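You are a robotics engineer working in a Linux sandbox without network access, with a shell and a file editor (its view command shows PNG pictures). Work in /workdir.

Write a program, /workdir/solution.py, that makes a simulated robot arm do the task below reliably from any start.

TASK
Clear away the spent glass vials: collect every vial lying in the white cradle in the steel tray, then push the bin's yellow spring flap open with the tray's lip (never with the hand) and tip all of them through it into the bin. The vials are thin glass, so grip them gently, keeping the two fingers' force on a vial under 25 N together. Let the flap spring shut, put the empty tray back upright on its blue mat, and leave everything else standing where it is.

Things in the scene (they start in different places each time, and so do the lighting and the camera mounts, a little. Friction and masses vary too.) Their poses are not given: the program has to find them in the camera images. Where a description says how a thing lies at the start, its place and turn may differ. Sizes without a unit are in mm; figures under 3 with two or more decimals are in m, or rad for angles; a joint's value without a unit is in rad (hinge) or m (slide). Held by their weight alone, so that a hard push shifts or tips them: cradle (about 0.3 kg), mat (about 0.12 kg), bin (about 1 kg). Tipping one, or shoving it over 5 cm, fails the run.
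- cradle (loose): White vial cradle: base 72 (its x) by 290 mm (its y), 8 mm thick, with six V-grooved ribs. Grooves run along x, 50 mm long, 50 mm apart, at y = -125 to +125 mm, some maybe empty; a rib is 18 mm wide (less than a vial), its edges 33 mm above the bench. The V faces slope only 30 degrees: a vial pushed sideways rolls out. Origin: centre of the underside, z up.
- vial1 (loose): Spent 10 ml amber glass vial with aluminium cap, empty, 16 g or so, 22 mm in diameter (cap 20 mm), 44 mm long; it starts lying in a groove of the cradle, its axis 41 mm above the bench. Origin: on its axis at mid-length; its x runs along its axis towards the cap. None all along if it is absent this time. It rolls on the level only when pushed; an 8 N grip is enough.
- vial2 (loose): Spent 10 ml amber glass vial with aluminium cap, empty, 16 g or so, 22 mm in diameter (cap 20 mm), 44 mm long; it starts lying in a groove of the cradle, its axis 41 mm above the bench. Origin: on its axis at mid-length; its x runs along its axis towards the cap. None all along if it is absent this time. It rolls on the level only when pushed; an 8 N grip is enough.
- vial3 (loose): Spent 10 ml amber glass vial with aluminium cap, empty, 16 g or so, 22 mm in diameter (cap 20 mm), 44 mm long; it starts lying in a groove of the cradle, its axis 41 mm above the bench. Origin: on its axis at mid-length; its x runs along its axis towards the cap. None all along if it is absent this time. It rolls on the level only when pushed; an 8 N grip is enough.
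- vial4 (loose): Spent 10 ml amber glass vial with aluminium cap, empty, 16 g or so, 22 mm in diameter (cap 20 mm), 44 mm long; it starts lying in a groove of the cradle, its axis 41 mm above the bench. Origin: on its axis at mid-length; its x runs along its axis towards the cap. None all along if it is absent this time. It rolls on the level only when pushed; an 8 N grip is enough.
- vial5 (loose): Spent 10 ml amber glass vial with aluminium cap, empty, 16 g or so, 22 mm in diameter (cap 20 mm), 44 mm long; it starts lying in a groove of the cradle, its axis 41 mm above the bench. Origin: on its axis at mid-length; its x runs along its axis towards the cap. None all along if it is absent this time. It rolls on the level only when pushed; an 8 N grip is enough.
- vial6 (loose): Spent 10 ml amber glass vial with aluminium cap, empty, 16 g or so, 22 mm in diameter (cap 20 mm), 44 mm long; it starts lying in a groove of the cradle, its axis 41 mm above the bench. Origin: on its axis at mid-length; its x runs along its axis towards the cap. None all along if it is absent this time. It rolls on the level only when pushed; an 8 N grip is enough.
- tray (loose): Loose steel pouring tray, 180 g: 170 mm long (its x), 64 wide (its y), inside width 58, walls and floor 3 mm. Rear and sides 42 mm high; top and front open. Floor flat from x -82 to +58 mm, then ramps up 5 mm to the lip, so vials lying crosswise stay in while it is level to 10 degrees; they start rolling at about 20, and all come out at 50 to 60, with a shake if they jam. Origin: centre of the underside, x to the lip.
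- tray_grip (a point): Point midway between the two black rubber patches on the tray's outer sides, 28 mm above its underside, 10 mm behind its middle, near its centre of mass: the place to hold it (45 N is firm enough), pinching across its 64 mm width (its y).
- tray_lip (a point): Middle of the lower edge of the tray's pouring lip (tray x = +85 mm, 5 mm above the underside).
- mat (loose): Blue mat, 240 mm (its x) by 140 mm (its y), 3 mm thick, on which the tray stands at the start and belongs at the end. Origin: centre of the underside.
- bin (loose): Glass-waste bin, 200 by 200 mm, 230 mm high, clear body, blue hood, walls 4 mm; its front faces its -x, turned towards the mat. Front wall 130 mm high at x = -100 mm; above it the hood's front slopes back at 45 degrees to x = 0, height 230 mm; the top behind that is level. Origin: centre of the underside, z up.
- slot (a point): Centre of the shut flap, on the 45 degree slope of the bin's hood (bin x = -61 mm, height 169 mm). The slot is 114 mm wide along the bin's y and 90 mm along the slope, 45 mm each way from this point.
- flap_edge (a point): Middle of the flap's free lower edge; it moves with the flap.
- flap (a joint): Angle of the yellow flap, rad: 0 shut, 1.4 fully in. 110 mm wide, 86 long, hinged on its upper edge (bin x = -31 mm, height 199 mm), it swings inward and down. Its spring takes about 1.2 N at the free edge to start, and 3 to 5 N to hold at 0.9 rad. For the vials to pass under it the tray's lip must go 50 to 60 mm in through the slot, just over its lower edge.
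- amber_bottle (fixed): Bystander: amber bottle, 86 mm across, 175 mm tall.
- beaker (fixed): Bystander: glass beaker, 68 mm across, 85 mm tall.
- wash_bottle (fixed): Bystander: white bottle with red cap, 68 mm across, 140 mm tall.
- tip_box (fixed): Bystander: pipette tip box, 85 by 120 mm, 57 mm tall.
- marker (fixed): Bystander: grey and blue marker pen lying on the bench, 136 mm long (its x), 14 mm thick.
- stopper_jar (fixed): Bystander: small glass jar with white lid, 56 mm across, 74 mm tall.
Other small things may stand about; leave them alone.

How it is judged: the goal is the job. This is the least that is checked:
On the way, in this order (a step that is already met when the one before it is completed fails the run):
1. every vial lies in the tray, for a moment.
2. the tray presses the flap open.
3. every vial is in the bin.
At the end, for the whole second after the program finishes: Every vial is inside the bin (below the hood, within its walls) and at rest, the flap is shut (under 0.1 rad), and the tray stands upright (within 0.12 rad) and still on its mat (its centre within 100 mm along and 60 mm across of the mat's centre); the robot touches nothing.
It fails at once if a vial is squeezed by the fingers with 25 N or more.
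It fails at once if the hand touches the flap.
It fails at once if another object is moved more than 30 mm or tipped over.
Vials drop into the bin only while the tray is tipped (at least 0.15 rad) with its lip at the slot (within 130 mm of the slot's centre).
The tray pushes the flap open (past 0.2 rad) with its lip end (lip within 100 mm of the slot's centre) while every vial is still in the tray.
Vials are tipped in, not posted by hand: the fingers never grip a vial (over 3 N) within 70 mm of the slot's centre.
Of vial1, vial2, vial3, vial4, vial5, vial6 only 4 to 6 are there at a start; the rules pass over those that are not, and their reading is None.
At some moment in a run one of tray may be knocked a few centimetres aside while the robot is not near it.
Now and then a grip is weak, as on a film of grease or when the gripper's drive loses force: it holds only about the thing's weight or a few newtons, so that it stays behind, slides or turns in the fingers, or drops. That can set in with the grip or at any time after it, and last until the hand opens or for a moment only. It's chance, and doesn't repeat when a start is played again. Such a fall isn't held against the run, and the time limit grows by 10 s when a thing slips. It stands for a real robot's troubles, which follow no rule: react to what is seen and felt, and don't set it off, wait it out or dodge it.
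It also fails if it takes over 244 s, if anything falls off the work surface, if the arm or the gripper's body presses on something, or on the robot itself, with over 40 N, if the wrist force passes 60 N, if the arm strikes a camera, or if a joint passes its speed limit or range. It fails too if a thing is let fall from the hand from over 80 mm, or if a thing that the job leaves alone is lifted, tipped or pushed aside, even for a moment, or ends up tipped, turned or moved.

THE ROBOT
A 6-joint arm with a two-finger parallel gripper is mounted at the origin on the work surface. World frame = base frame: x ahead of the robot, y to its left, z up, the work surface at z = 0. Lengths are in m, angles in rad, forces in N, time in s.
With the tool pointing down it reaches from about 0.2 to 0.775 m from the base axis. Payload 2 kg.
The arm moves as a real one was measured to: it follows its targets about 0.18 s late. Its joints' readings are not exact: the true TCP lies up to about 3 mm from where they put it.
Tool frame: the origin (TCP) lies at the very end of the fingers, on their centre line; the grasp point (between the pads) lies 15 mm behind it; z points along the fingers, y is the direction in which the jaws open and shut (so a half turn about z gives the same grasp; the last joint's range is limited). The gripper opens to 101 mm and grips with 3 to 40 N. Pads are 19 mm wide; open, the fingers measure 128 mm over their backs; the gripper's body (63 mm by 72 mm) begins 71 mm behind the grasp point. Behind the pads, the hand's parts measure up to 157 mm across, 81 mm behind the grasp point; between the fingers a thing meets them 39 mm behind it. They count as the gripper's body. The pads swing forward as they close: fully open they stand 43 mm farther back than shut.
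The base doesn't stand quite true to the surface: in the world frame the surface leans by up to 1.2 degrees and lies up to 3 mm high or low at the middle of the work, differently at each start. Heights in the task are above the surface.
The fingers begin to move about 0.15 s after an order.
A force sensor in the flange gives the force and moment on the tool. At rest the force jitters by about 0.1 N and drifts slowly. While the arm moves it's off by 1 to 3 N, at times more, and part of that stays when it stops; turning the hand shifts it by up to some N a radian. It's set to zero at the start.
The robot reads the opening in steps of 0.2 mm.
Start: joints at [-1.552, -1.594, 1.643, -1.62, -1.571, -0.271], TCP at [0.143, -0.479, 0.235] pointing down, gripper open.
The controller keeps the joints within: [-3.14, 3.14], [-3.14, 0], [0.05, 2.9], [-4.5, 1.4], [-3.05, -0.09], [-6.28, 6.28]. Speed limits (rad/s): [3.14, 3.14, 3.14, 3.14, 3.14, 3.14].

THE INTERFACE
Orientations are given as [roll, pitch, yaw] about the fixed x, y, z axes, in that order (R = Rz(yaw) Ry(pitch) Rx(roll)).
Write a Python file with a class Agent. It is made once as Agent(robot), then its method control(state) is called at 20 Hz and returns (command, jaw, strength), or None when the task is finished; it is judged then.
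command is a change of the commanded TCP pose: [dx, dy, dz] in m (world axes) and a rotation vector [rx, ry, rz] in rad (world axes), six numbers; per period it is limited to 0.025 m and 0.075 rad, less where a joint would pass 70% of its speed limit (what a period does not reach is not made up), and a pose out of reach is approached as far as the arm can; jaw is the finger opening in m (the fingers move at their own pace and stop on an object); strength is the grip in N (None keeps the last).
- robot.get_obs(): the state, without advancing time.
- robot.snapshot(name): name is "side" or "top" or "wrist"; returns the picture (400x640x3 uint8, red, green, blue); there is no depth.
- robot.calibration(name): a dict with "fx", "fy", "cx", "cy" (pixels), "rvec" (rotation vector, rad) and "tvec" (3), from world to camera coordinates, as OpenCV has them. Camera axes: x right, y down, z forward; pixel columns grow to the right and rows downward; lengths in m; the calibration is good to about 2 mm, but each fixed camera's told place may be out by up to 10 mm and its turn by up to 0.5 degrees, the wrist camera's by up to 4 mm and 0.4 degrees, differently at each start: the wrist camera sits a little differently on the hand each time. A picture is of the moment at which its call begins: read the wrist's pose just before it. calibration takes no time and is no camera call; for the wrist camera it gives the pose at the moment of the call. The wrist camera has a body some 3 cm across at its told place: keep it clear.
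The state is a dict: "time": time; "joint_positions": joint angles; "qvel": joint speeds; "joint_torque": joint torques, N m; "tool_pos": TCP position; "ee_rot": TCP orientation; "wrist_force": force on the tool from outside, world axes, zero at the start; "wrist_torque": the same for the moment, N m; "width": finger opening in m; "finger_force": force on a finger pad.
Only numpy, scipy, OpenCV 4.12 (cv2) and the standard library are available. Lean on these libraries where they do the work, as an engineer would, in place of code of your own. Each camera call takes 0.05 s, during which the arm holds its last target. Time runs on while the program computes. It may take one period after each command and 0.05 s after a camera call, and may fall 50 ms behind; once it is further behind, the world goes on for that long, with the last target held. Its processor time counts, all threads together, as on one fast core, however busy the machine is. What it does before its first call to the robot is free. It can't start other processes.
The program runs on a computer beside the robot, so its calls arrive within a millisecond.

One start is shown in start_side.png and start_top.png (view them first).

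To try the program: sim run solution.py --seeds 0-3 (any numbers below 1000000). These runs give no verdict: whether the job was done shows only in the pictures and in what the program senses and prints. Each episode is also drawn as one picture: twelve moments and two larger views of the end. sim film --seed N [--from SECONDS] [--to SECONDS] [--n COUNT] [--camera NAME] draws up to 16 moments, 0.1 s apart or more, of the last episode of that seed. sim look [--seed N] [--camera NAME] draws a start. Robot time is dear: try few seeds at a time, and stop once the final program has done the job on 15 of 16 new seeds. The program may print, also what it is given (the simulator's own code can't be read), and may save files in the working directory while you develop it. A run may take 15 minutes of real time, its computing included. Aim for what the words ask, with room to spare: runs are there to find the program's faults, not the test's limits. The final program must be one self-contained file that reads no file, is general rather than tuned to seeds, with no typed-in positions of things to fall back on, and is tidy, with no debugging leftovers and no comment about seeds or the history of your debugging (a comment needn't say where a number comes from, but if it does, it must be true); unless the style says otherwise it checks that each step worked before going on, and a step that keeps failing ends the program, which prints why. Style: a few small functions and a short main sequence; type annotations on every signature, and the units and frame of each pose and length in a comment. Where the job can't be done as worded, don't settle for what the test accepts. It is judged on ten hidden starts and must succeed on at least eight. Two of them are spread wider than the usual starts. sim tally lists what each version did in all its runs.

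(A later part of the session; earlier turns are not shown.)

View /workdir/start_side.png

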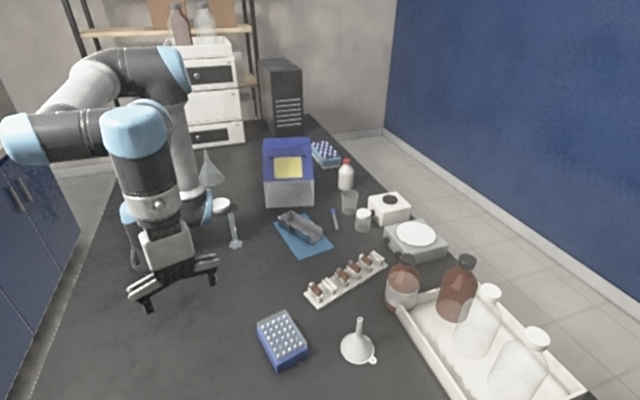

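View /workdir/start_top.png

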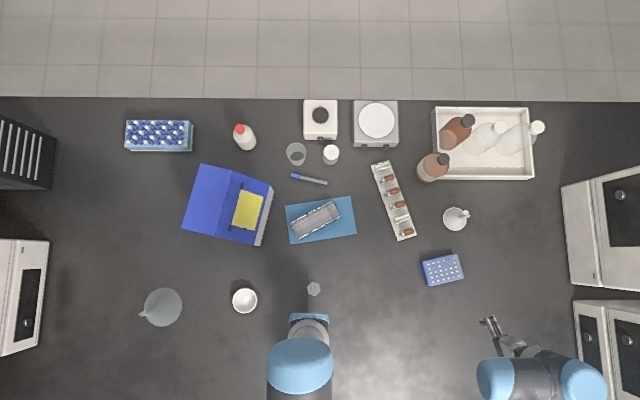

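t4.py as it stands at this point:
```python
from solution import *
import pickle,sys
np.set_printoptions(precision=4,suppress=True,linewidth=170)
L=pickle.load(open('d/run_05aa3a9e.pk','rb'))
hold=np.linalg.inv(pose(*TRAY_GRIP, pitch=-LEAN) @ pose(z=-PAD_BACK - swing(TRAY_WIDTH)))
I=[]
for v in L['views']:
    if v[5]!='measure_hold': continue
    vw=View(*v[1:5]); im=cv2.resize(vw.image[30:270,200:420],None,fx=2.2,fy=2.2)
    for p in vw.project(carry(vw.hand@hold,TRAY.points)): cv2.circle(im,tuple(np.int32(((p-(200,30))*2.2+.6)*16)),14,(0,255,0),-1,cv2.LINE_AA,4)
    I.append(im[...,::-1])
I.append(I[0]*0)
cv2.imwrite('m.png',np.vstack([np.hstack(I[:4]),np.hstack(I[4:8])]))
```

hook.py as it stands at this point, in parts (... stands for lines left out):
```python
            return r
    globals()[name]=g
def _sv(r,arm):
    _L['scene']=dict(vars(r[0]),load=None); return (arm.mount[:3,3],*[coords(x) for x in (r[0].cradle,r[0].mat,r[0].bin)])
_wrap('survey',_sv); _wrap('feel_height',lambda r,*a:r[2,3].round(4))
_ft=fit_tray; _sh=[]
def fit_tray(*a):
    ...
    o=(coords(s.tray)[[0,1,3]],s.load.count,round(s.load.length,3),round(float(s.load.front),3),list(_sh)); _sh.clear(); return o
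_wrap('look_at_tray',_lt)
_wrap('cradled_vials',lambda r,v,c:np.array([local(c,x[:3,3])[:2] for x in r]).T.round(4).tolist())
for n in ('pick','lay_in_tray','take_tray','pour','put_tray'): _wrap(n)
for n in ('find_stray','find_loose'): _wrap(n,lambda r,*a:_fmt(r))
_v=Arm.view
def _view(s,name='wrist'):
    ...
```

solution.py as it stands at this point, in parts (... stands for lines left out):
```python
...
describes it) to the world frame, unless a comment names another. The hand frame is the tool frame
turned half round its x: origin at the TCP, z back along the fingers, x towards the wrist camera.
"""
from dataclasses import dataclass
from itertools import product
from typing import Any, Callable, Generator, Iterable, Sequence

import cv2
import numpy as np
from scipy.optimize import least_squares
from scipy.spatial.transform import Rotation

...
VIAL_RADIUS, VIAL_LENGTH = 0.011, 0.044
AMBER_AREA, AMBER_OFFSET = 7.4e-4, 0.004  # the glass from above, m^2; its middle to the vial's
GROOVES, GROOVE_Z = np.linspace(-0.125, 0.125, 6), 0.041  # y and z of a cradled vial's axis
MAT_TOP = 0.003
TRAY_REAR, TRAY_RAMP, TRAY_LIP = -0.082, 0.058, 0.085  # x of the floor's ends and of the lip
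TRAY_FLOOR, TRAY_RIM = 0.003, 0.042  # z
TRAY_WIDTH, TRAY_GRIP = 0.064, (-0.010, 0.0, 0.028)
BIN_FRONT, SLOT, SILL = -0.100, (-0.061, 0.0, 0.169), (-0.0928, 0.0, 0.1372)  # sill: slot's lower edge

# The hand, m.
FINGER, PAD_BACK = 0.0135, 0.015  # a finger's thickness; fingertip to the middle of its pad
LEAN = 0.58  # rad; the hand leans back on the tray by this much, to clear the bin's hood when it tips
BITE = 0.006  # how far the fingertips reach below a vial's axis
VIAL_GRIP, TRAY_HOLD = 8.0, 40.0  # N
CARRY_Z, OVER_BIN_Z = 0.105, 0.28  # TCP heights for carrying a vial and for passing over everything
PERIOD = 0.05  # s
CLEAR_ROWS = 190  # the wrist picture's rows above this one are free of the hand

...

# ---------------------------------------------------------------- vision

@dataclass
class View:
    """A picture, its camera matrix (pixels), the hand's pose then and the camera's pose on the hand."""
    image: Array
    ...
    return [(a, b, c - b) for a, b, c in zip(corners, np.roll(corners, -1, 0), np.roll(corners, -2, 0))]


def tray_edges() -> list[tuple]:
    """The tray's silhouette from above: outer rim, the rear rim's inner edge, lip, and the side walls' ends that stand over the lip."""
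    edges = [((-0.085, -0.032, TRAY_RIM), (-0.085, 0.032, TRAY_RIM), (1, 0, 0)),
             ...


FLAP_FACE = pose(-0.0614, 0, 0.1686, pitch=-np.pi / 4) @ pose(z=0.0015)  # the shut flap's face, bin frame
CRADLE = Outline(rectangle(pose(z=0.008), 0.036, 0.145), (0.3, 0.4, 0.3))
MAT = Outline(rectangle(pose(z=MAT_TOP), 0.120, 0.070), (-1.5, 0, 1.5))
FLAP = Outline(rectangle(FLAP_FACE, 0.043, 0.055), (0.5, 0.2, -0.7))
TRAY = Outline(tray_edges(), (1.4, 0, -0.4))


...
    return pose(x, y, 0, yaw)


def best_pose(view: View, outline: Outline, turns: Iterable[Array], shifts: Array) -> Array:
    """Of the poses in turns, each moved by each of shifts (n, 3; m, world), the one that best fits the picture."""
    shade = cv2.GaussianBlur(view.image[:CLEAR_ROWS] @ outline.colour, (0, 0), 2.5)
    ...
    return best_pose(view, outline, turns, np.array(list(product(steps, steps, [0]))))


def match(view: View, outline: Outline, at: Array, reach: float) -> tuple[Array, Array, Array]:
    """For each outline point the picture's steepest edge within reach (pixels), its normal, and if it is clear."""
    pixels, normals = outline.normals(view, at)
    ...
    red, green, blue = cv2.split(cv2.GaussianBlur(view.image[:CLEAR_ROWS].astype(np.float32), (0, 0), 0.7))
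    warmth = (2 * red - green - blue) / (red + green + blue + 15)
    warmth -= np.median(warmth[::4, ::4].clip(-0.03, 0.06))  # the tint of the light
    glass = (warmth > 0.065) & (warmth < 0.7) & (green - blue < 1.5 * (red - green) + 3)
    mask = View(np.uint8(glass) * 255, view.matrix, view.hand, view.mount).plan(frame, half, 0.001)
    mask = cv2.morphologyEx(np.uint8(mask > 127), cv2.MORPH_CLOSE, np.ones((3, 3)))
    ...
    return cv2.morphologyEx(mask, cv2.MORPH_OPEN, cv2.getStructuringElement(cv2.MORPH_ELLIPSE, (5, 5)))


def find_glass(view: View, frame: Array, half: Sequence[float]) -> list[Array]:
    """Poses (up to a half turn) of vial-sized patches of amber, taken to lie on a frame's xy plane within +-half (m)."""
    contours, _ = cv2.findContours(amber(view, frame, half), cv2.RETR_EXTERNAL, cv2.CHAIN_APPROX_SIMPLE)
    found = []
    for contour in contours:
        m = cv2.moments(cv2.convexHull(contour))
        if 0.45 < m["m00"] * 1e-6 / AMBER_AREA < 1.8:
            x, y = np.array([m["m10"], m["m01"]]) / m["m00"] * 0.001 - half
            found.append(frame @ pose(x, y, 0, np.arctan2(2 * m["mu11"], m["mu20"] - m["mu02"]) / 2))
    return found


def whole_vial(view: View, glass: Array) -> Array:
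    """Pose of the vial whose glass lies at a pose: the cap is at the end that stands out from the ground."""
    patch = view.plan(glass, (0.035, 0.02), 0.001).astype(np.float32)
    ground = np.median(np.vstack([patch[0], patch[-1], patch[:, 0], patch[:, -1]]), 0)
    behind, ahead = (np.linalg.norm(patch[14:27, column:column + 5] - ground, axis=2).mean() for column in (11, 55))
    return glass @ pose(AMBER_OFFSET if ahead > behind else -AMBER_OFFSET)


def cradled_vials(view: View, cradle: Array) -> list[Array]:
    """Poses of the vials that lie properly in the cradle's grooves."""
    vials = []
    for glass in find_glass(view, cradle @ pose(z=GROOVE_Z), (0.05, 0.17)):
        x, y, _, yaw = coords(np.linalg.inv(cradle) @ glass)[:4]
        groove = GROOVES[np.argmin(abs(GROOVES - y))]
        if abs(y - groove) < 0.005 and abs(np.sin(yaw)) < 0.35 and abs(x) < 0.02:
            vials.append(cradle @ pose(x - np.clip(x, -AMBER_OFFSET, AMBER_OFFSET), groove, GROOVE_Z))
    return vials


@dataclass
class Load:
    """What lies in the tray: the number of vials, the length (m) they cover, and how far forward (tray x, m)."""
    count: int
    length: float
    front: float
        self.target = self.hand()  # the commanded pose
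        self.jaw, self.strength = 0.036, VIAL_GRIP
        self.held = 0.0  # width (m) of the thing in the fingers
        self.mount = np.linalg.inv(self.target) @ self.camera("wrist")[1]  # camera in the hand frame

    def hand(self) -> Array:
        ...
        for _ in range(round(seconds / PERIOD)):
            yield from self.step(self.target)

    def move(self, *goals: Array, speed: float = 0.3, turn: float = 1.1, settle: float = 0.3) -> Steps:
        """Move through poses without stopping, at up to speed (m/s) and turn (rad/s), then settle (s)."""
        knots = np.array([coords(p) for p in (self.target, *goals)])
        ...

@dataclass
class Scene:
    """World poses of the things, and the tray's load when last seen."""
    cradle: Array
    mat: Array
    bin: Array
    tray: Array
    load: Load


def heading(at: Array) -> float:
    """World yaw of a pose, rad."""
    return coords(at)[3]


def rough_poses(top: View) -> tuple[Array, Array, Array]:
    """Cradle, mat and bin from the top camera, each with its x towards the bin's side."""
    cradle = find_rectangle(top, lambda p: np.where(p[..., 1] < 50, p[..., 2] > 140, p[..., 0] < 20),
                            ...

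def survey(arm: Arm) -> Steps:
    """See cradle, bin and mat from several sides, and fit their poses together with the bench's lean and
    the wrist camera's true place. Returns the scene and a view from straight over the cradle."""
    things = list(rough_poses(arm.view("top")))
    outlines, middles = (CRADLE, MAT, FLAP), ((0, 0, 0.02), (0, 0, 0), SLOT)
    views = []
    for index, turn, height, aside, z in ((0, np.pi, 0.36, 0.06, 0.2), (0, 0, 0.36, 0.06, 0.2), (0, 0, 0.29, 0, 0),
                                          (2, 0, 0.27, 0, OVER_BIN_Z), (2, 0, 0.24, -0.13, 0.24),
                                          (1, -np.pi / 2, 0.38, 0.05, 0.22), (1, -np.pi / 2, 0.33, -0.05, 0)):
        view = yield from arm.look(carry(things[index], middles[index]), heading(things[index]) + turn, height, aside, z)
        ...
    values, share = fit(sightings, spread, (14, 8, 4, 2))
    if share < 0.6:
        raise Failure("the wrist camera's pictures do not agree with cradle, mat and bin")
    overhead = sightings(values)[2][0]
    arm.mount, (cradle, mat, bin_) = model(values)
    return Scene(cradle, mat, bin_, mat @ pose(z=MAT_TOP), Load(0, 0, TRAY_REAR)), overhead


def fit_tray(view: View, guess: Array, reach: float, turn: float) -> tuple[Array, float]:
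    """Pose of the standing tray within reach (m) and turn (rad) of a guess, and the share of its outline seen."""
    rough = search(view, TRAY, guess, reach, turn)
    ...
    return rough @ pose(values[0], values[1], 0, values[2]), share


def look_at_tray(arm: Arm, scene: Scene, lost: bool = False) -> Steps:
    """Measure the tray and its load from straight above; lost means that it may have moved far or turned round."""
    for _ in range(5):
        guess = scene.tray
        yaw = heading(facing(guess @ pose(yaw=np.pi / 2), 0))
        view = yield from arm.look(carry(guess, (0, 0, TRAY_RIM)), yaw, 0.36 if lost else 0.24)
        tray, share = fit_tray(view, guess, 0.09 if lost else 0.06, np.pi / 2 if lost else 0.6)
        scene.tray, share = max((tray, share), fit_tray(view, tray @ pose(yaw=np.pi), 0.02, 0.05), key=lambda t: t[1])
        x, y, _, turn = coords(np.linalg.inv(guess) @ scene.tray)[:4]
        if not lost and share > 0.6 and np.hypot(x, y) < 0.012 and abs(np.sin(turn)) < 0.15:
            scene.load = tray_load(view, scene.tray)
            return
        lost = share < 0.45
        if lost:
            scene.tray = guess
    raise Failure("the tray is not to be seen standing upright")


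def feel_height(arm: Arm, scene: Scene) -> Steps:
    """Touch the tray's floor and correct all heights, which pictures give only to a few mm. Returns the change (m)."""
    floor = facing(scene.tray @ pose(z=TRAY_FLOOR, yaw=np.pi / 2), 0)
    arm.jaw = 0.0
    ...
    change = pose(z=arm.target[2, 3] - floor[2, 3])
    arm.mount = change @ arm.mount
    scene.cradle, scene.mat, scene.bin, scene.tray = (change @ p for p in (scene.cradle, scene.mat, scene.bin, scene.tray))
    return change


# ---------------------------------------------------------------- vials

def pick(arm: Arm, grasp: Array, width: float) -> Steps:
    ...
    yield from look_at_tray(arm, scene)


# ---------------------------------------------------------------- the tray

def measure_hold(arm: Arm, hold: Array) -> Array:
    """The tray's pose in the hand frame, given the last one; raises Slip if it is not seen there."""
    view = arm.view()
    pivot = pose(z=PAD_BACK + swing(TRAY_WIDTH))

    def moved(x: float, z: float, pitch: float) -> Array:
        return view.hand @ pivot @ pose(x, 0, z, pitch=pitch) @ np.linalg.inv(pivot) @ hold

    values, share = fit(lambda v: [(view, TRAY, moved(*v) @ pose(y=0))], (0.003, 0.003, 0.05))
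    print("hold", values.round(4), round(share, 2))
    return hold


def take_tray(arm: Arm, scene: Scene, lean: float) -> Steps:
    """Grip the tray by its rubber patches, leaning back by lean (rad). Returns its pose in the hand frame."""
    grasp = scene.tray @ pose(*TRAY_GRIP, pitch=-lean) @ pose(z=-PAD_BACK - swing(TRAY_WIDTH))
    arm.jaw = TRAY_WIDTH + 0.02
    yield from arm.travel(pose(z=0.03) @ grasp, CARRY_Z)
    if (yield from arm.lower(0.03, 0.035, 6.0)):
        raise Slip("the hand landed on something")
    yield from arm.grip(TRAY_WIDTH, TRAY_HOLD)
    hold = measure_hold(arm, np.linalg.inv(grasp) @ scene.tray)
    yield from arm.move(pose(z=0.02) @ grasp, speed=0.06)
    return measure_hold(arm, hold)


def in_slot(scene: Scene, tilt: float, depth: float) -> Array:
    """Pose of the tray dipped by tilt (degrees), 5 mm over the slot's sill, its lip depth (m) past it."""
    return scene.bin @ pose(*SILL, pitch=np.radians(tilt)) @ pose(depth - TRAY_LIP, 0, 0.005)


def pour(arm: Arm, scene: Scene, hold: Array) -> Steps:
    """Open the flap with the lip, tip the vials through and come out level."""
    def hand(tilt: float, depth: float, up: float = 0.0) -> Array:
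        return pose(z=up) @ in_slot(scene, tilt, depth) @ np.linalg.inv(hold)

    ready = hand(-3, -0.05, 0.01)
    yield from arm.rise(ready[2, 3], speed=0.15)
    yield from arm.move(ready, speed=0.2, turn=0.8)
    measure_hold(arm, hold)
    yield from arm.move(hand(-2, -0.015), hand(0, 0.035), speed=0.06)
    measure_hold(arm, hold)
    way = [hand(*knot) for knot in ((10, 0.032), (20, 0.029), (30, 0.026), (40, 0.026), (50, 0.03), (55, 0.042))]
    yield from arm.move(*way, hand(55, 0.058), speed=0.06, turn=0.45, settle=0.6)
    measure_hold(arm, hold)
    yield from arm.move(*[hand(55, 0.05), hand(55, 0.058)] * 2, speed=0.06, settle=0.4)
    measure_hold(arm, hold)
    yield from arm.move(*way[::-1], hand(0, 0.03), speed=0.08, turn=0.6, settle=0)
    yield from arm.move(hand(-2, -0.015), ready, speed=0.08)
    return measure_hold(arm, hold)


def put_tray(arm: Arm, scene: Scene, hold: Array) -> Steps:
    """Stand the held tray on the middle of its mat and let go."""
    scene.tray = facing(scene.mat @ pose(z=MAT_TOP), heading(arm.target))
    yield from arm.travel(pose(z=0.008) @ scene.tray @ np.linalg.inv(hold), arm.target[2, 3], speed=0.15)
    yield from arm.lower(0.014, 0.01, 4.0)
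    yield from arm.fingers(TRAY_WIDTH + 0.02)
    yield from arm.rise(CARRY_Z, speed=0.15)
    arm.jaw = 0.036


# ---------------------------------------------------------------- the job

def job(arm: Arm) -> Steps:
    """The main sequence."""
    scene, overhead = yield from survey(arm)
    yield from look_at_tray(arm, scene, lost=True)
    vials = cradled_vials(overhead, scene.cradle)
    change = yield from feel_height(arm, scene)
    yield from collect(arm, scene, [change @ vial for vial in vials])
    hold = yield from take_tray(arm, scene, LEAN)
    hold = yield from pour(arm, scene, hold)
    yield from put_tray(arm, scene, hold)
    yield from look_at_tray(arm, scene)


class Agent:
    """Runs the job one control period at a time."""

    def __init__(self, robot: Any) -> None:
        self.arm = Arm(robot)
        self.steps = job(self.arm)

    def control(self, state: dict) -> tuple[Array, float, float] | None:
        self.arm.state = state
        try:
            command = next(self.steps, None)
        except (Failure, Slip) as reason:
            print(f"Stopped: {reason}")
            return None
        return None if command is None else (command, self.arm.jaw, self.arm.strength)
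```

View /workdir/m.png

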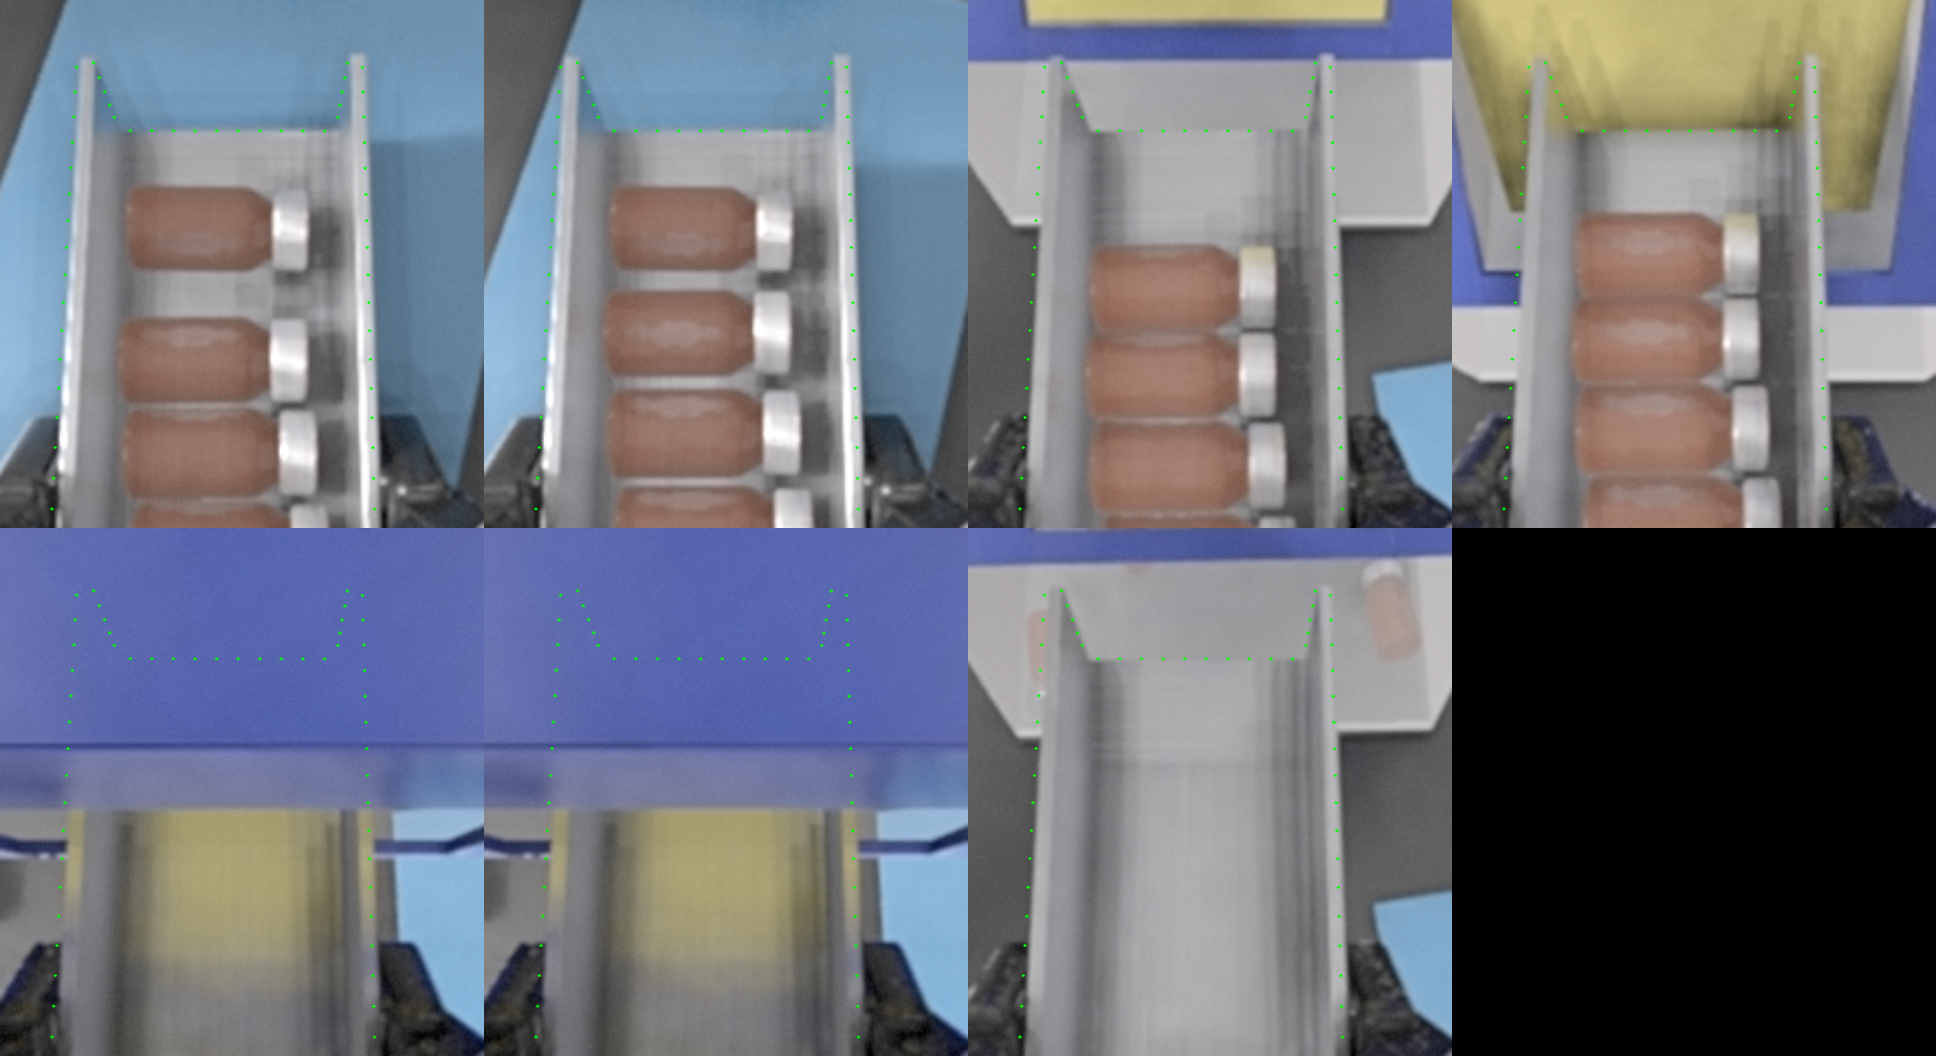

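```bash
cd /workdir; python3 - <<'E'
s=open('solution.py').read()
def cut(a,b,new):
    global s
    i=s.index(a); j=s.index(b,i) if b else len(s); s=s[:i]+new+s[j:]
def rep(a,b):
    global s
    assert s.count(a)==1,(a,s.count(a)); s=s.replace(a,b)
rep("VIAL_GRIP, TRAY_HOLD = 8.0, 40.0  # N","VIAL_GRIP, TRAY_HOLD = 7.0, 40.0  # strengths that press each pad on with about 8 and 45 N")
rep("from scipy.optimize","from scipy.cluster.vq import kmeans2\nfrom scipy.optimize")
rep("CARRY_Z, OVER_BIN_Z = 0.105, 0.28","CARRY_Z, OVER_BIN_Z = 0.105, 0.26")
rep("PERIOD = 0.05  # s","ELBOW_ROOM = 0.14  # the hand needs this much between the bin and what it works on\nPERIOD = 0.05  # s")
cut("def tray_edges()","FLAP_FACE",'''def lip_edges() -> list[tuple]:
    """The tray's lip and the ends of the side walls that stand over it."""
    return [((TRAY_LIP, -0.029, 0.008), (TRAY_LIP, 0.029, 0.008), (-1, 0, 0)),
            *(((TRAY_LIP, y, 0.012), (TRAY_LIP, y, TRAY_RIM), (-1, np.sign(y), 0)) for y in (-0.029, 0.029))]


def rim_edge(x0: float, y0: float, x1: float, y1: float, inward: Sequence[float]) -> tuple:
    """An edge of the tray's rim between two points (m, tray frame)."""
    return (x0, y0, TRAY_RIM), (x1, y1, TRAY_RIM), (*inward, 0)


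''')
rep("TRAY = Outline(tray_edges(), (1.4, 0, -0.4))",'''TRAY = Outline([*lip_edges(), rim_edge(-0.085, -0.032, -0.085, 0.032, (1, 0)),
                rim_edge(TRAY_REAR, -0.026, TRAY_REAR, 0.026, (-1, 0)),
                *(rim_edge(-0.085, y, TRAY_LIP, y, (0, -y)) for y in (-0.032, 0.032))], (1.4, 0, -0.4))
TRAY_FRONT = Outline([*lip_edges() * 2, *(rim_edge(0.015, y, TRAY_LIP, y, (0, -y)) for y in (-0.032, 0.032))], (1, 1, 1))''')
cut("def best_pose(","def match(",'''def best_pose(view: View, outline: Outline, turns: Iterable[Array], shifts: Array,
              evidence: Callable[[Array, Array], Array]) -> tuple[Array, float]:
    """Of the poses in turns, each moved by each of shifts (n, 3; m, world), the one whose outline has the most
    evidence(pixels, normals) of an edge, and its mean evidence."""
    found = []
    for at in turns:
        pixels = view.project(carry(at, outline.points) + shifts[:, None])
        score = evidence(pixels, np.float32(outline.normals(view, at)[1])).mean(1)
        found.append((pose(*shifts[score.argmax()]) @ at, score.max()))
    return max(found, key=lambda pair: pair[1])


def search(view: View, outline: Outline, guess: Array, reach: float, turn: float) -> Array:
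    """Rough pose of a standing thing within reach (m) and turn (rad) of a guess."""
    shade = cv2.GaussianBlur(view.image[:CLEAR_ROWS] @ outline.colour, (0, 0), 2.5)
    slope = np.dstack(np.gradient(shade)[::-1])
    steps = np.arange(-reach, reach + 1e-6, 0.005)
    turns = [guess @ pose(yaw=yaw) for yaw in np.arange(-turn, turn + 1e-6, 0.05)]
    return best_pose(view, outline, turns, np.array(list(product(steps, steps, [0]))),
                     lambda pixels, normals: np.tanh(np.einsum("spk,pk->sp", sample(slope, pixels), normals) / 6))[0]


def track_tray(view: View, hold: Array) -> Array:
    """The held tray's pose in the hand frame, given the last one. Whatever lies behind the tray may be brighter
    or darker, so edges of either sign count. The last pose stands unless another fits clearly better."""
    dy, dx = np.gradient(cv2.GaussianBlur(view.image[:CLEAR_ROWS + 40].astype(np.float32), (0, 0), 1.0), axis=(0, 1))
    tensor = np.dstack([(dx * dx).mean(2), 2 * (dx * dy).mean(2), (dy * dy).mean(2)])

    def evidence(pixels: Array, normals: Array) -> Array:
        seen, (nx, ny) = sample(tensor, pixels), normals.T
        across = np.einsum("spk,kp->sp", seen, np.array([nx * nx, nx * ny, ny * ny]))
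        total = seen[..., 0] + seen[..., 2]
        return (2 * across - total).clip(0) / (total + 6)

    def best(start: Array, pitches: Array, *shifts: Array) -> tuple[Array, float]:
        pads = view.hand @ pose(z=PAD_BACK + swing(TRAY_WIDTH))
        turns = [pads @ pose(pitch=pitch) @ np.linalg.inv(pads) @ start for pitch in pitches]
        return best_pose(view, TRAY_FRONT, turns, np.array(list(product(*shifts))) @ view.hand[:3, :3].T, evidence)

    fine = np.linspace(-0.002, 0.002, 9)
    same, score = best(view.hand @ hold, [0], fine, fine, fine[::2])
    if score < 0.7:
        other, _ = best(same, np.linspace(-0.8, 0.8, 41), np.arange(-0.04, 0.04, 0.0015), [0], np.arange(-0.03, 0.015, 0.003))
        other, other_score = best(other, np.linspace(-0.03, 0.03, 5), fine, fine[2:-2], fine[::2])
        if other_score > score + 0.1:
            return np.linalg.inv(view.hand) @ other
    return hold


''')
cut("def find_glass(","def whole_vial(",'''def find_glass(view: View, frame: Array, half: Sequence[float]) -> list[Array]:
    """Poses (up to a half turn) of vial-sized patches of amber, taken to lie on a frame's xy plane within
    +-half (m). A patch the size of a few vials is split."""
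    count, labels, stats, _ = cv2.connectedComponentsWithStats(amber(view, frame, half))
    found = []
    for label in range(1, count):
        size = stats[label, cv2.CC_STAT_AREA] * 1e-6 / AMBER_AREA
        if 0.35 < size < 4.5:
            spots = np.argwhere(labels == label)[:, ::-1] * 0.001 - half
            middles, part = kmeans2(spots, int(max(size + 0.3, 1)), minit="++", seed=0)
            for index, middle in enumerate(middles):
                x, y = np.linalg.eigh(np.cov(spots[part == index].T))[1][:, 1]
                found.append(frame @ pose(*middle, 0, np.arctan2(y, x)))
    return found


''')
cut("def cradled_vials(","@dataclass\nclass Load",'''def cradled_vials(view: View, cradle: Array) -> list[Array]:
    """Poses (up to a half turn) of the vials that lie properly in the cradle's grooves."""
    mask = amber(view, cradle @ pose(z=GROOVE_Z), (0.04, 0.15))
    vials = []
    for groove in GROOVES:
        row = round((groove + 0.15) * 1000)
        strip = mask[row - 8:row + 9]
        glass = np.flatnonzero(strip.mean(0) > 0.3) * 0.001 - 0.04
        if len(glass) > 27 and min(strip[:6].sum(), strip[-6:].sum()) > 50:
            x = glass.mean()
            vials.append(cradle @ pose(x - np.clip(x, -AMBER_OFFSET, AMBER_OFFSET), groove, GROOVE_Z))
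    return vials


''')
rep("(warmth > 0.065) & (warmth < 0.7) &","(warmth > 0.065) &")
cut("    def move(self","    def rise(",'''    def move(self, *goals: Array, speed: float = 0.3, turn: float = 1.1, settle: float = 0.3,
             limit: float = np.inf) -> Steps:
        """Move through poses without stopping, at up to speed (m/s) and turn (rad/s), then settle (s).
        A rise in force of over limit (N) within half a second raises Slip."""
        knots = np.array([coords(p) for p in (self.target, *goals)])
        legs = np.diff(knots, axis=0)
        times = np.maximum(np.linalg.norm(legs[:, :3], axis=1) / speed, np.linalg.norm(legs[:, 3:], axis=1) / turn)
        times = np.r_[0, np.cumsum(times + 1e-6)]
        pace = np.convolve(np.ones(int(times[-1] / PERIOD) + 1), np.ones(6))
        forces = deque([self.force()], 10)
        for time in np.cumsum(pace) / pace.sum() * times[-1]:
            yield from self.step(pose(*(np.interp(time, times, column) for column in knots.T)))
            forces.append(self.force())
            if np.linalg.norm(forces[-1] - forces[0]) > limit:
                yield from self.step(self.hand())
                raise Slip("the hand felt a bump")
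        if settle:
            yield from self.arrive(settle)

    def arrive(self, settle: float) -> Steps:
        """Wait settle (s), and make up for any motion that the controller's speed limit has cut off."""
        goal = self.target
        for attempt in range(4):
            yield from self.wait(settle)
            error = coords(np.linalg.inv(goal) @ self.hand())
            if np.linalg.norm(error[:3]) < 0.003 and np.linalg.norm(error[3:]) < 0.015:
                return
            if attempt:
                self.target = self.hand()
                yield from self.move(goal, speed=0.05, turn=0.4, settle=0)
        raise Failure(f"the arm cannot reach {goal[:3, 3].round(3)}")

''')
rep("from dataclasses","from collections import deque\nfrom dataclasses")
rep("        self.mount = np.linalg","        self.hold = np.eye(4)  # the tray, when held, in the hand frame\n        self.mount = np.linalg")
rep("(2, 0, 0.27, 0, OVER_BIN_Z)","(2, 0, 0.27, 0, OVER_BIN_Z)")
rep('''def rough_poses(''','''def distance(points: Array, at: Array, half: Sequence[float]) -> Array:
    """Level distance (m) of world points from a rectangle of +-half (m) about a pose; zero inside it."""
    return np.linalg.norm(np.maximum(abs(local(at, points)[..., :2]) - half, 0), axis=-1)


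def bin_distance(scene: Scene, at: Array) -> float:
    """Level distance (m) of a pose from the bin's walls."""
    return float(distance(at[:3, 3], scene.bin, BIN_HALF))


def relief(scene: Scene, points: Array, vials: Sequence[Array] = ()) -> Array:
    """World height (m) of the highest known thing, or the bench, at each of some world points (n, 3)."""
    boxes = [(scene.mat, (np.inf, np.inf), 0), (scene.mat, MAT_HALF, MAT_TOP), (scene.cradle, CRADLE_HALF, CRADLE_TOP),
             *((scene.cradle @ pose(y=y), (0.025, 0.009), 0.033) for y in GROOVES),
             (scene.tray, TRAY_HALF, TRAY_RIM), (scene.bin, BIN_HALF, 0.23),
             *((vial, (VIAL_LENGTH / 2, VIAL_RADIUS), VIAL_RADIUS) for vial in vials)]
    return np.max([np.where(distance(points, at, half) > 0, -np.inf, points[:, 2] - local(at, points)[:, 2] + top)
                   for at, half, top in boxes], axis=0)


def rough_poses(''')
rep("MAT_TOP = 0.003","CRADLE_HALF, CRADLE_TOP = (0.036, 0.145), 0.008  # the base\nMAT_HALF, MAT_TOP = (0.120, 0.070), 0.003")
rep("TRAY_WIDTH, TRAY_GRIP = 0.064,","TRAY_HALF, TRAY_WIDTH, TRAY_GRIP = (0.085, 0.032), 0.064,")
rep("BIN_FRONT, SLOT, SILL = -0.100,","BIN_HALF, SLOT, SILL = (0.1, 0.1),")
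rep("pose(z=0.008), 0.036, 0.145)","pose(z=CRADLE_TOP), *CRADLE_HALF)")
rep("pose(z=MAT_TOP), 0.120, 0.070)","pose(z=MAT_TOP), *MAT_HALF)")
rep("    overhead = sightings(values)[2][0]\n","")
rep("Load(0, 0, TRAY_REAR)), overhead","Load(0, 0, TRAY_REAR))")
rep("Returns the scene and a view from straight over the cradle.","Returns the scene.")
rep("which pictures give only to a few mm. Returns the change (m).","which pictures give only to a few mm.")
rep("    return change\n",'''    arm.jaw = 0.036


def flap_is_shut(arm: Arm, scene: Scene) -> Steps:
    """Look at the flap, and measure the bin anew by it if it is shut. Returns whether it is."""
    view = yield from arm.look(carry(scene.bin, SLOT), heading(scene.bin), 0.26, -0.08, OVER_BIN_Z)
    bin_, share = fit_standing(view, FLAP, scene.bin, 0.03, 0.15)
    if share > 0.8:
        scene.bin = bin_
    return share > 0.8


def find_stray(arm: Arm, scene: Scene) -> Steps:
    """Sweep the bench from cradle to bin for a vial outside tray and bin. Returns the poses of the vials
    seen around the first one, that one first, or an empty list."""
    height, way = 0.43, scene.bin[:3, 3] - scene.cradle[:3, 3]
    yaw = np.arctan2(way[1], way[0])

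    def loose_glass(view: View, point: Array, half: Sequence[float]) -> list[Array]:
        found = find_glass(view, pose(*point, yaw), half)
        found = [g for g in found if bin_distance(scene, g) > 0 and distance(g[:3, 3], scene.tray, TRAY_HALF) > 0]
        return sorted(found, key=lambda glass: np.linalg.norm(glass[:3, 3] - point))

    for along in (-0.14, *np.arange(0, np.linalg.norm(way) - 0.03, 0.14)):
        station = scene.cradle[:3, 3] + way * along / np.linalg.norm(way) + (0, 0, MAT_TOP + VIAL_RADIUS)
        view = yield from arm.look(station, yaw, height, z=OVER_BIN_Z)
        for glass in loose_glass(view, station, (0.12, 0.3)):
            if not 0.25 < np.linalg.norm(glass[:2, 3]) < 0.76:
                continue
            view = yield from arm.look(glass[:3, 3], yaw, height, z=OVER_BIN_Z)
            for glass in loose_glass(view, glass[:3, 3], (0.05, 0.05))[:1]:
                ends = relief(scene, carry(glass, np.outer(np.linspace(-0.02, 0.02, 10), (1, 0, 0)))).reshape(2, 5)
                point = np.r_[glass[:2, 3], min(ends.max(1).mean(), glass[2, 3] + 0.02) + VIAL_RADIUS]
                group = loose_glass(view, point, (0.08, 0.08))
                # Red and amber things that stand tall seem to move when seen from further back.
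                oblique = yield from arm.look(point, yaw, height, -0.1, OVER_BIN_Z)
                again = loose_glass(oblique, point, (0.08, 0.08))
                if group and again and np.linalg.norm(again[0][:3, 3] - group[0][:3, 3]) < 0.009:
                    return [whole_vial(view, glass) for glass in group]
    return []
''')
cut("def fit_tray(","def look_at_tray(",'''def fit_standing(view: View, outline: Outline, guess: Array, reach: float, turn: float) -> tuple[Array, float]:
    """Pose of a standing thing within reach (m) and turn (rad) of a guess, and the share of its outline seen."""
    rough = search(view, outline, guess, reach, turn)
    values, share = fit(lambda v: [(view, outline, rough @ pose(v[0], v[1], 0, v[2]))], (0.02, 0.02, 0.1))
    return rough @ pose(values[0], values[1], 0, values[2]), share


''')
cut("def look_at_tray(","def feel_height(",'''def look_at_tray(arm: Arm, scene: Scene, lost: bool = False) -> Steps:
    """Measure the tray and its load from straight above; lost means that it may have moved far or turned round."""
    for _ in range(6):
        guess = scene.tray
        near_bin = bin_distance(scene, guess) < 0.08
        height = 0.39 if near_bin else 0.34 if lost else 0.24
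        yaw = heading(facing(guess @ pose(yaw=np.pi / 2), 0))
        view = yield from arm.look(carry(guess, (0, 0, TRAY_RIM)), yaw, height, z=OVER_BIN_Z if near_bin else CARRY_Z)
        tray, share = fit_standing(view, TRAY, guess, *((0.1, np.pi / 2) if lost else (0.06, 0.6)))
        tray, share = max((tray, share), fit_standing(view, TRAY, tray @ pose(yaw=np.pi), 0.02, 0.05), key=lambda t: t[1])
        scene.tray = tray if share > 0.45 else guess
        x, y, _, turn = coords(np.linalg.inv(guess) @ tray)[:4]
        if not lost and share > 0.6 and np.hypot(x, y) < 0.012 and abs(np.sin(turn)) < 0.15:
            scene.load = tray_load(view, tray)
            return
        lost = share <= 0.6 and not lost
    raise Failure("the tray is not to be seen standing upright")


''')
cut("# ---------------------------------------------------------------- vials","class Agent",'''# ---------------------------------------------------------------- the tray

def check_hold(arm: Arm) -> None:
    """See where the tray sits in the fingers; raises Slip if that has changed."""
    before, arm.hold = arm.hold, track_tray(arm.view(), arm.hold)
    ends = [(TRAY_LIP, 0, 0), (0, 0, TRAY_RIM)]
    if np.linalg.norm(carry(arm.hold, ends) - carry(before, ends), axis=1).max() > 0.006:
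        raise Slip("the tray moved in the fingers")


def hand_for(arm: Arm, tray: Array) -> Array:
    """Pose of the hand that gives the held tray a pose, as far as the hand may lean."""
    pads = pose(z=PAD_BACK + swing(TRAY_WIDTH))
    x, y, z, yaw, pitch, roll = coords(tray @ np.linalg.inv(arm.hold) @ pads)
    return pose(x, y, z, yaw, np.clip(pitch, -0.9, 0.45), roll) @ np.linalg.inv(pads)


def take_tray(arm: Arm, scene: Scene, lean: float) -> Steps:
    """Grip the tray by its rubber patches, leaning back by lean (rad), and see that it comes off the ground."""
    grasp = scene.tray @ pose(*TRAY_GRIP, pitch=-lean) @ pose(z=-PAD_BACK - swing(TRAY_WIDTH))
    arm.jaw, arm.hold = TRAY_WIDTH + 0.02, np.linalg.inv(grasp) @ scene.tray
    yield from arm.travel(pose(z=0.035) @ grasp, max(arm.target[2, 3], CARRY_Z))
    if (yield from arm.lower(0.035, 0.03, 6.0)):
        raise Slip("the hand landed on something")
    yield from arm.grip(TRAY_WIDTH, TRAY_HOLD)
    yield from arm.move(pose(z=0.015) @ grasp, speed=0.06)
    check_hold(arm)


def in_slot(scene: Scene, tilt: float, depth: float) -> Array:
    """Pose of the tray dipped by tilt (degrees), 5 mm over the slot's sill, its lip depth (m) past it."""
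    return scene.bin @ pose(*SILL, pitch=np.radians(tilt)) @ pose(depth - TRAY_LIP, 0, 0.005)


def pour(arm: Arm, scene: Scene) -> Steps:
    """Open the flap with the lip and tip the vials through. The tray goes in deep only when it is steep:
    else its walls would push the flap near the hinge, hard enough to tip the bin."""
    ready = hand_for(arm, pose(z=0.01) @ in_slot(scene, -3, -0.05))
    for z in (0.07, ready[2, 3]):
        yield from arm.rise(z, speed=0.15)
        check_hold(arm)
    yield from arm.move(ready, speed=0.2, turn=0.8)
    check_hold(arm)
    for stage in ([(-2, -0.012), (-1, 0.005)], [(0, 0.035)], [(10, 0.032), (20, 0.029)], [(30, 0.026), (38, 0.026)]):
        yield from arm.move(*(hand_for(arm, in_slot(scene, *knot)) for knot in stage),
                            speed=0.06, turn=0.45, settle=0, limit=12)
        check_hold(arm)
    steep, deep, less = (hand_for(arm, in_slot(scene, *knot)) for knot in ((50, 0.03), (55, 0.058), (55, 0.05)))
    yield from arm.move(steep, less, deep, speed=0.06, turn=0.45, settle=0, limit=12)
    yield from arm.wait(0.5)
    yield from arm.move(less, deep, less, deep, speed=0.06, settle=0, limit=12)
    yield from arm.wait(0.3)
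    yield from arm.move(less, steep, hand_for(arm, in_slot(scene, 38, 0.026)), speed=0.08, turn=0.6, settle=0)


def back_out(arm: Arm, scene: Scene) -> Steps:
    """Level the tray, so that any vial left stays in, and draw it out of the slot, watching how it sits."""
    for _ in range(8):
        arm.hold = track_tray(arm.view(), arm.hold)
        tray = np.linalg.inv(scene.bin) @ arm.target @ arm.hold
        tilt = np.degrees(coords(tray)[4])
        if carry(tray, (TRAY_LIP, 0, 0))[0] < SILL[0] - 0.03 or tray[2, 3] < 0.1:
            return
        goal = in_slot(scene, max(tilt - 20, 0), 0.026) if tilt > 5 else in_slot(scene, -2, -0.05)
        yield from arm.move(hand_for(arm, pose(z=0.002) @ goal), speed=0.08, turn=0.6, settle=0)
        yield from arm.wait(0.1)


def tray_home(scene: Scene) -> Array:
    """Where the tray belongs: on the middle of its mat, or along it away from a bin that stands close."""
    home = scene.mat @ pose(z=MAT_TOP)
    return home @ pose(-np.clip(ELBOW_ROOM + 0.01 - bin_distance(scene, home), 0, 0.035))


def put_tray(arm: Arm, scene: Scene) -> Steps:
    """Stand the held tray on its mat and let go."""
    home = facing(tray_home(scene), heading(arm.target))
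    above = hand_for(arm, pose(z=0.05) @ home)
    yield from arm.travel(above, max(arm.target[2, 3], above[2, 3]), speed=0.18, settle=0)
    arm.hold = track_tray(arm.view(), arm.hold)
    yield from arm.move(hand_for(arm, pose(z=0.014) @ home), speed=0.08)
    yield from arm.lower(0.024, 0.012, 5.0)
    scene.tray = home
    yield from arm.fingers(TRAY_WIDTH + 0.02)


def handle_tray(arm: Arm, scene: Scene, empty: bool) -> Steps:
    """Take the tray, empty it into the bin if asked, stand it on its mat and look at it. After a slip it is put
    down at once, or looked for where it fell."""
    leans_to_bin = bin_distance(scene, scene.tray @ pose(-0.11)) < 0.02
    try:
        try:
            yield from take_tray(arm, scene, 0.0 if leans_to_bin else LEAN)
            if empty and not leans_to_bin:
                yield from pour(arm, scene)
        except Slip as reason:
            if not arm.held:
                raise
            print(f"Putting the tray down: {reason}.")
        yield from back_out(arm, scene)
        yield from put_tray(arm, scene)
        lost = False
    except Slip as reason:
        print(f"Lost the tray: {reason}.")
        under = coords(np.linalg.inv(scene.mat) @ arm.target @ arm.hold)
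        scene.tray, lost = scene.mat @ pose(under[0], under[1], MAT_TOP, under[3]), True
        yield from arm.fingers(TRAY_WIDTH + 0.02)
    yield from arm.rise(CARRY_Z, speed=0.15)
    arm.jaw = 0.036
    yield from look_at_tray(arm, scene, lost)


def is_cramped(scene: Scene) -> bool:
    """Whether the tray has come too near the bin for the hand to work, and would be better off at home."""
    return bin_distance(scene, scene.tray) < min(ELBOW_ROOM, bin_distance(scene, tray_home(scene)) - 0.015)


def is_on_mat(scene: Scene) -> bool:
    """Whether the whole tray stands on its mat."""
    corners = carry(scene.tray, [(x * TRAY_HALF[0], y * TRAY_HALF[1], 0) for x, y in product((-1, 1), repeat=2)])
    return distance(corners, scene.mat, MAT_HALF).max() < 0.005


# ---------------------------------------------------------------- the vials

def pick(arm: Arm, grasp: Array, width: float) -> Steps:
    """Take a vial by its middle; grasp is the hand's pose with the TCP there, width (m) what the fingers span."""
    arm.jaw, arm.strength = width + 0.014, VIAL_GRIP
    yield from arm.travel(grasp @ pose(z=0.016), CARRY_Z)
    if (yield from arm.lower(0.016 + BITE + swing(width), 0.03, 5.0)):
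        raise Slip("the fingers landed on something")
    yield from arm.grip(width, VIAL_GRIP)
    yield from arm.rise(grasp[2, 3] + 0.015, speed=0.08)


def lay_in_tray(arm: Arm, scene: Scene) -> Steps:
    """Lay the held vial crosswise ahead of the others, rolling them to the rear with the back of a finger."""
    lead = FINGER + VIAL_RADIUS + 0.005  # from the row's front to the held vial's axis
    end = np.clip(TRAY_REAR + scene.load.length + lead, -0.025, 0.072)
    start = max(scene.load.front + lead, end)

    def spot(x: float, gap: float) -> Array:
        ramp = np.interp(x, (TRAY_RAMP, TRAY_LIP), (0, 0.005))
        z = TRAY_FLOOR + ramp + gap + VIAL_RADIUS - BITE - swing(2 * VIAL_RADIUS)
        return facing(scene.tray @ pose(x, 0, z, np.pi / 2), 0)

    yield from arm.travel(spot(start, 0.027), 0.07, speed=0.2, settle=0.2)
    yield from arm.lower(0.025, 0.04, 4.0)
    if end < start:
        yield from arm.move(arm.target @ np.linalg.inv(spot(start, 0)) @ spot(end, 0), speed=0.05, settle=0.2)
    yield from arm.fingers(0.028)
    yield from arm.rise(arm.target[2, 3] + 0.025, speed=0.1)


def lay_in_groove(arm: Arm, spot: Array, width: float) -> Steps:
    """Put the held vial down in an empty groove; spot and width (m) are as in pick."""
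    yield from arm.travel(spot @ pose(z=0.016), max(arm.target[2, 3], CARRY_Z))
    yield from arm.lower(0.015 + BITE + swing(width), 0.03, 4.0)
    yield from arm.fingers(width + 0.012)


def stray_grasp(scene: Scene, vials: list[Array]) -> tuple[Array, float]:
    """Hand pose and finger span (m) for one of some fallen vials: across it, or end to end where there is no room."""
    for (turn, width), vial in product(((0, 2 * VIAL_RADIUS), (np.pi / 2, VIAL_LENGTH)), vials):
        away = heading(scene.bin) + np.pi * (bin_distance(scene, vial) < ELBOW_ROOM)
        grasp = facing(vial @ pose(yaw=turn), away)
        reach = width / 2 + np.array([0.004, 0.012, 0.021])
        tips = carry(grasp, list(product((-0.01, 0, 0.01), (*reach, *-reach), [0.002 - BITE])))
        body = carry(grasp, list(product((-0.038, 0.038), (-width / 2 - 0.035, width / 2 + 0.035), [0])))
        others = [other for other in vials if other is not vial]
        if np.all(relief(scene, tips, others) < tips[:, 2]) and distance(body, scene.bin, BIN_HALF).min() > 0:
            return grasp, width
    raise Failure("a fallen vial lies where the fingers cannot get at it")


def transfer(arm: Arm, scene: Scene, grasp: Array, width: float) -> Steps:
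    """Take a vial (grasp and width as in pick) to the tray. Returns False if it had to go to a groove instead,
    being held by its ends or finding the tray too near the bin."""
    yield from pick(arm, grasp, width)
    if width < VIAL_LENGTH:
        yield from look_at_tray(arm, scene)
        if not is_cramped(scene):
            yield from lay_in_tray(arm, scene)
            return True
    groove = GROOVES[np.argmin(abs(GROOVES - local(scene.cradle, grasp[:3, 3])[1]))]
    spot = scene.cradle @ pose(0, groove, GROOVE_Z, np.pi / 2 * (width == VIAL_LENGTH))
    yield from lay_in_groove(arm, facing(spot, 0.8), width)
    return False


def collect(arm: Arm, scene: Scene) -> Steps:
    """Bring all vials outside the bin to the tray: those in the cradle and, unless the tray then holds
    all there were, any on the bench."""
    for _ in range(12):
        if is_cramped(scene):
            yield from handle_tray(arm, scene, empty=False)
        view = yield from arm.look(carry(scene.cradle, (0, 0, 0.02)), heading(scene.cradle), 0.29)
        grasps = [(vial, 2 * VIAL_RADIUS) for vial in cradled_vials(view, scene.cradle)]
        scene.vials = max(scene.vials, scene.load.count + len(grasps))
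        if not grasps:
            strays = [] if scene.load.count == scene.vials else (yield from find_stray(arm, scene))
            if not strays:
                return
            grasps = [stray_grasp(scene, strays)]
        try:
            for grasp in grasps:
                if not (yield from transfer(arm, scene, *grasp)):
                    break
        except Slip as reason:
            print(f"Lost a vial: {reason}.")
            arm.jaw = 0.036
        yield from look_at_tray(arm, scene)
    raise Failure("the vials keep missing the tray")


# ---------------------------------------------------------------- the job

def job(arm: Arm) -> Steps:
    """The main sequence."""
    scene = yield from survey(arm)
    yield from look_at_tray(arm, scene, lost=True)
    yield from feel_height(arm, scene)
    yield from collect(arm, scene)
    if not scene.vials:
        raise Failure("no vials are to be seen")
    if scene.load.count < scene.vials:
        print(f"Only {scene.load.count} of {scene.vials} vials show in the tray, and none elsewhere.")
    for _ in range(6):
        shut = yield from flap_is_shut(arm, scene) if scene.load.count == 0 else iter(())
        yield from look_at_tray(arm, scene)
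        done = shut and scene.load.count == 0
        if done and is_on_mat(scene):
            print("The tray is empty on its mat, the flap is shut and no vial is left in sight.")
            return
        yield from handle_tray(arm, scene, empty=not done and not is_cramped(scene))
        yield from collect(arm, scene)
    raise Failure("the tray keeps slipping, the vials stay in it or the flap stays open")


''')
rep('''and the tray's load when last seen."""''','''the tray's load when last seen, and how many vials there are."""''')
rep("    load: Load\n","    load: Load\n    vials: int = 0\n")
rep('''        shut = yield from flap_is_shut(arm, scene) if scene.load.count == 0 else iter(())
        yield from look_at_tray(arm, scene)
        done = shut and scene.load.count == 0
''','''        done = scene.load.count == 0 and (yield from flap_is_shut(arm, scene))
        yield from look_at_tray(arm, scene)
''')
open('solution.py','w').write(s)
h=open('hook.py').read()
h=h.replace("dict(vars(r[0]),load=None)","dict(vars(r),load=None)").replace("(r[0].cradle,r[0].mat,r[0].bin)","(r.cradle,r.mat,r.bin)").replace("_wrap('feel_height',lambda r,*a:r[2,3].round(4))","_wrap('feel_height',lambda r,arm,s:arm.mount[2,3].round(4))")
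h=h.replace("fit_tray","fit_standing")
h=h.replace("for n in ('find_stray','find_loose')","""_wrap('flap_is_shut',lambda r,arm,s:(r,coords(s.bin)[[0,1,3]],_sh.pop()))
_tt=track_tray
def track_tray(v,h):
    r=_tt(v,h)
    if r is not h: _p('hold changed',coords(np.linalg.inv(h)@r))
    return r
for n in ('find_stray','stray_grasp')""").replace("'pour','put_tray'","'pour','put_tray','back_out','lay_in_groove'")
open('hook.py','w').write(h)
E
cat > t4.py <<'E'
import solution as S
from solution import *
import pickle,sys,time
np.set_printoptions(precision=3,suppress=True,linewidth=170)
L=pickle.load(open(sys.argv[1],'rb'))
hold=np.linalg.inv(pose(*TRAY_GRIP, pitch=-LEAN) @ pose(z=-PAD_BACK - swing(TRAY_WIDTH)))
bp=S.best_pose; sc=[]
def b(*a):
    r=bp(*a); sc.append(round(float(r[1]),2)); return r
S.best_pose=b
pads=pose(z=PAD_BACK+swing(.064))
for v in L['views']:
    if v[5] not in('measure_hold','check_hold','back_out','put_tray'): continue
    vw=View(*v[1:5]); out=[]
    for x,z,p in ((0,0,0),(0,0,.12),(.01,0,0),(0,.008,-.3)):
        sc.clear(); t=time.time(); r=track_tray(vw,pads@pose(x,0,z,pitch=p)@np.linalg.inv(pads)@hold)
        out.append(f"{coords(np.linalg.inv(hold)@r)[[0,2,4]]} {sc[0]:.2f} {sc[-1]:.2f}")
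    print('%.1f'%v[0],*out,'%.2fs'%(time.time()-t),sep=' | ')
E
OMP_NUM_THREADS=1 python3 t4.py d/run_05aa3a9e.pk
```

```text
83.7 | [0. 0. 0.] 0.86 0.86 | [ 0.004 -0.016 -0.16 ] 0.52 0.83 | [ 0.    0.   -0.01] 0.38 0.85 | [ 0.005 -0.005  0.045] 0.21 0.76 | 0.16s
84.6 | [0. 0. 0.] 0.86 0.86 | [ 0.004 -0.016 -0.16 ] 0.54 0.85 | [-0.001  0.002 -0.   ] 0.40 0.86 | [ 0.005 -0.005  0.045] 0.20 0.77 | 0.18s
87.3 | [0. 0. 0.] 0.70 0.70 | [ 0.001 -0.007 -0.07 ] 0.52 0.73 | [ 0.005 -0.019  0.64 ] 0.24 0.71 | [-0.023  0.001  0.285] 0.41 0.74 | 0.18s
89.4 | [0. 0. 0.] 0.74 0.74 | [-0.016 -0.017  0.05 ] 0.46 0.76 | [-0.02  -0.003  0.08 ] 0.45 0.74 | [-0.012 -0.024  0.06 ] 0.28 0.72 | 0.19s
92.7 | [-0.022 -0.045  0.2  ] 0.11 0.47 | [-0.023 -0.047  0.16 ] 0.10 0.47 | [-0.025 -0.027  0.28 ] 0.04 0.49 | [-0.022 -0.007  0.035] 0.08 0.47 | 0.17s
94.0 | [-0.02  -0.041  0.28 ] 0.10 0.47 | [-0.022 -0.008  0.025] 0.10 0.46 | [-0.025 -0.027  0.265] 0.05 0.49 | [-0.022 -0.007  0.035] 0.08 0.46 | 0.19s
97.7 | [0. 0. 0.] 0.72 0.72 | [ 0.027 -0.016 -0.61 ] 0.54 0.78 | [ 0.026 -0.015 -0.61 ] 0.25 0.78 | [ 0.023 -0.011 -0.605] 0.14 0.75 | 0.27s
```

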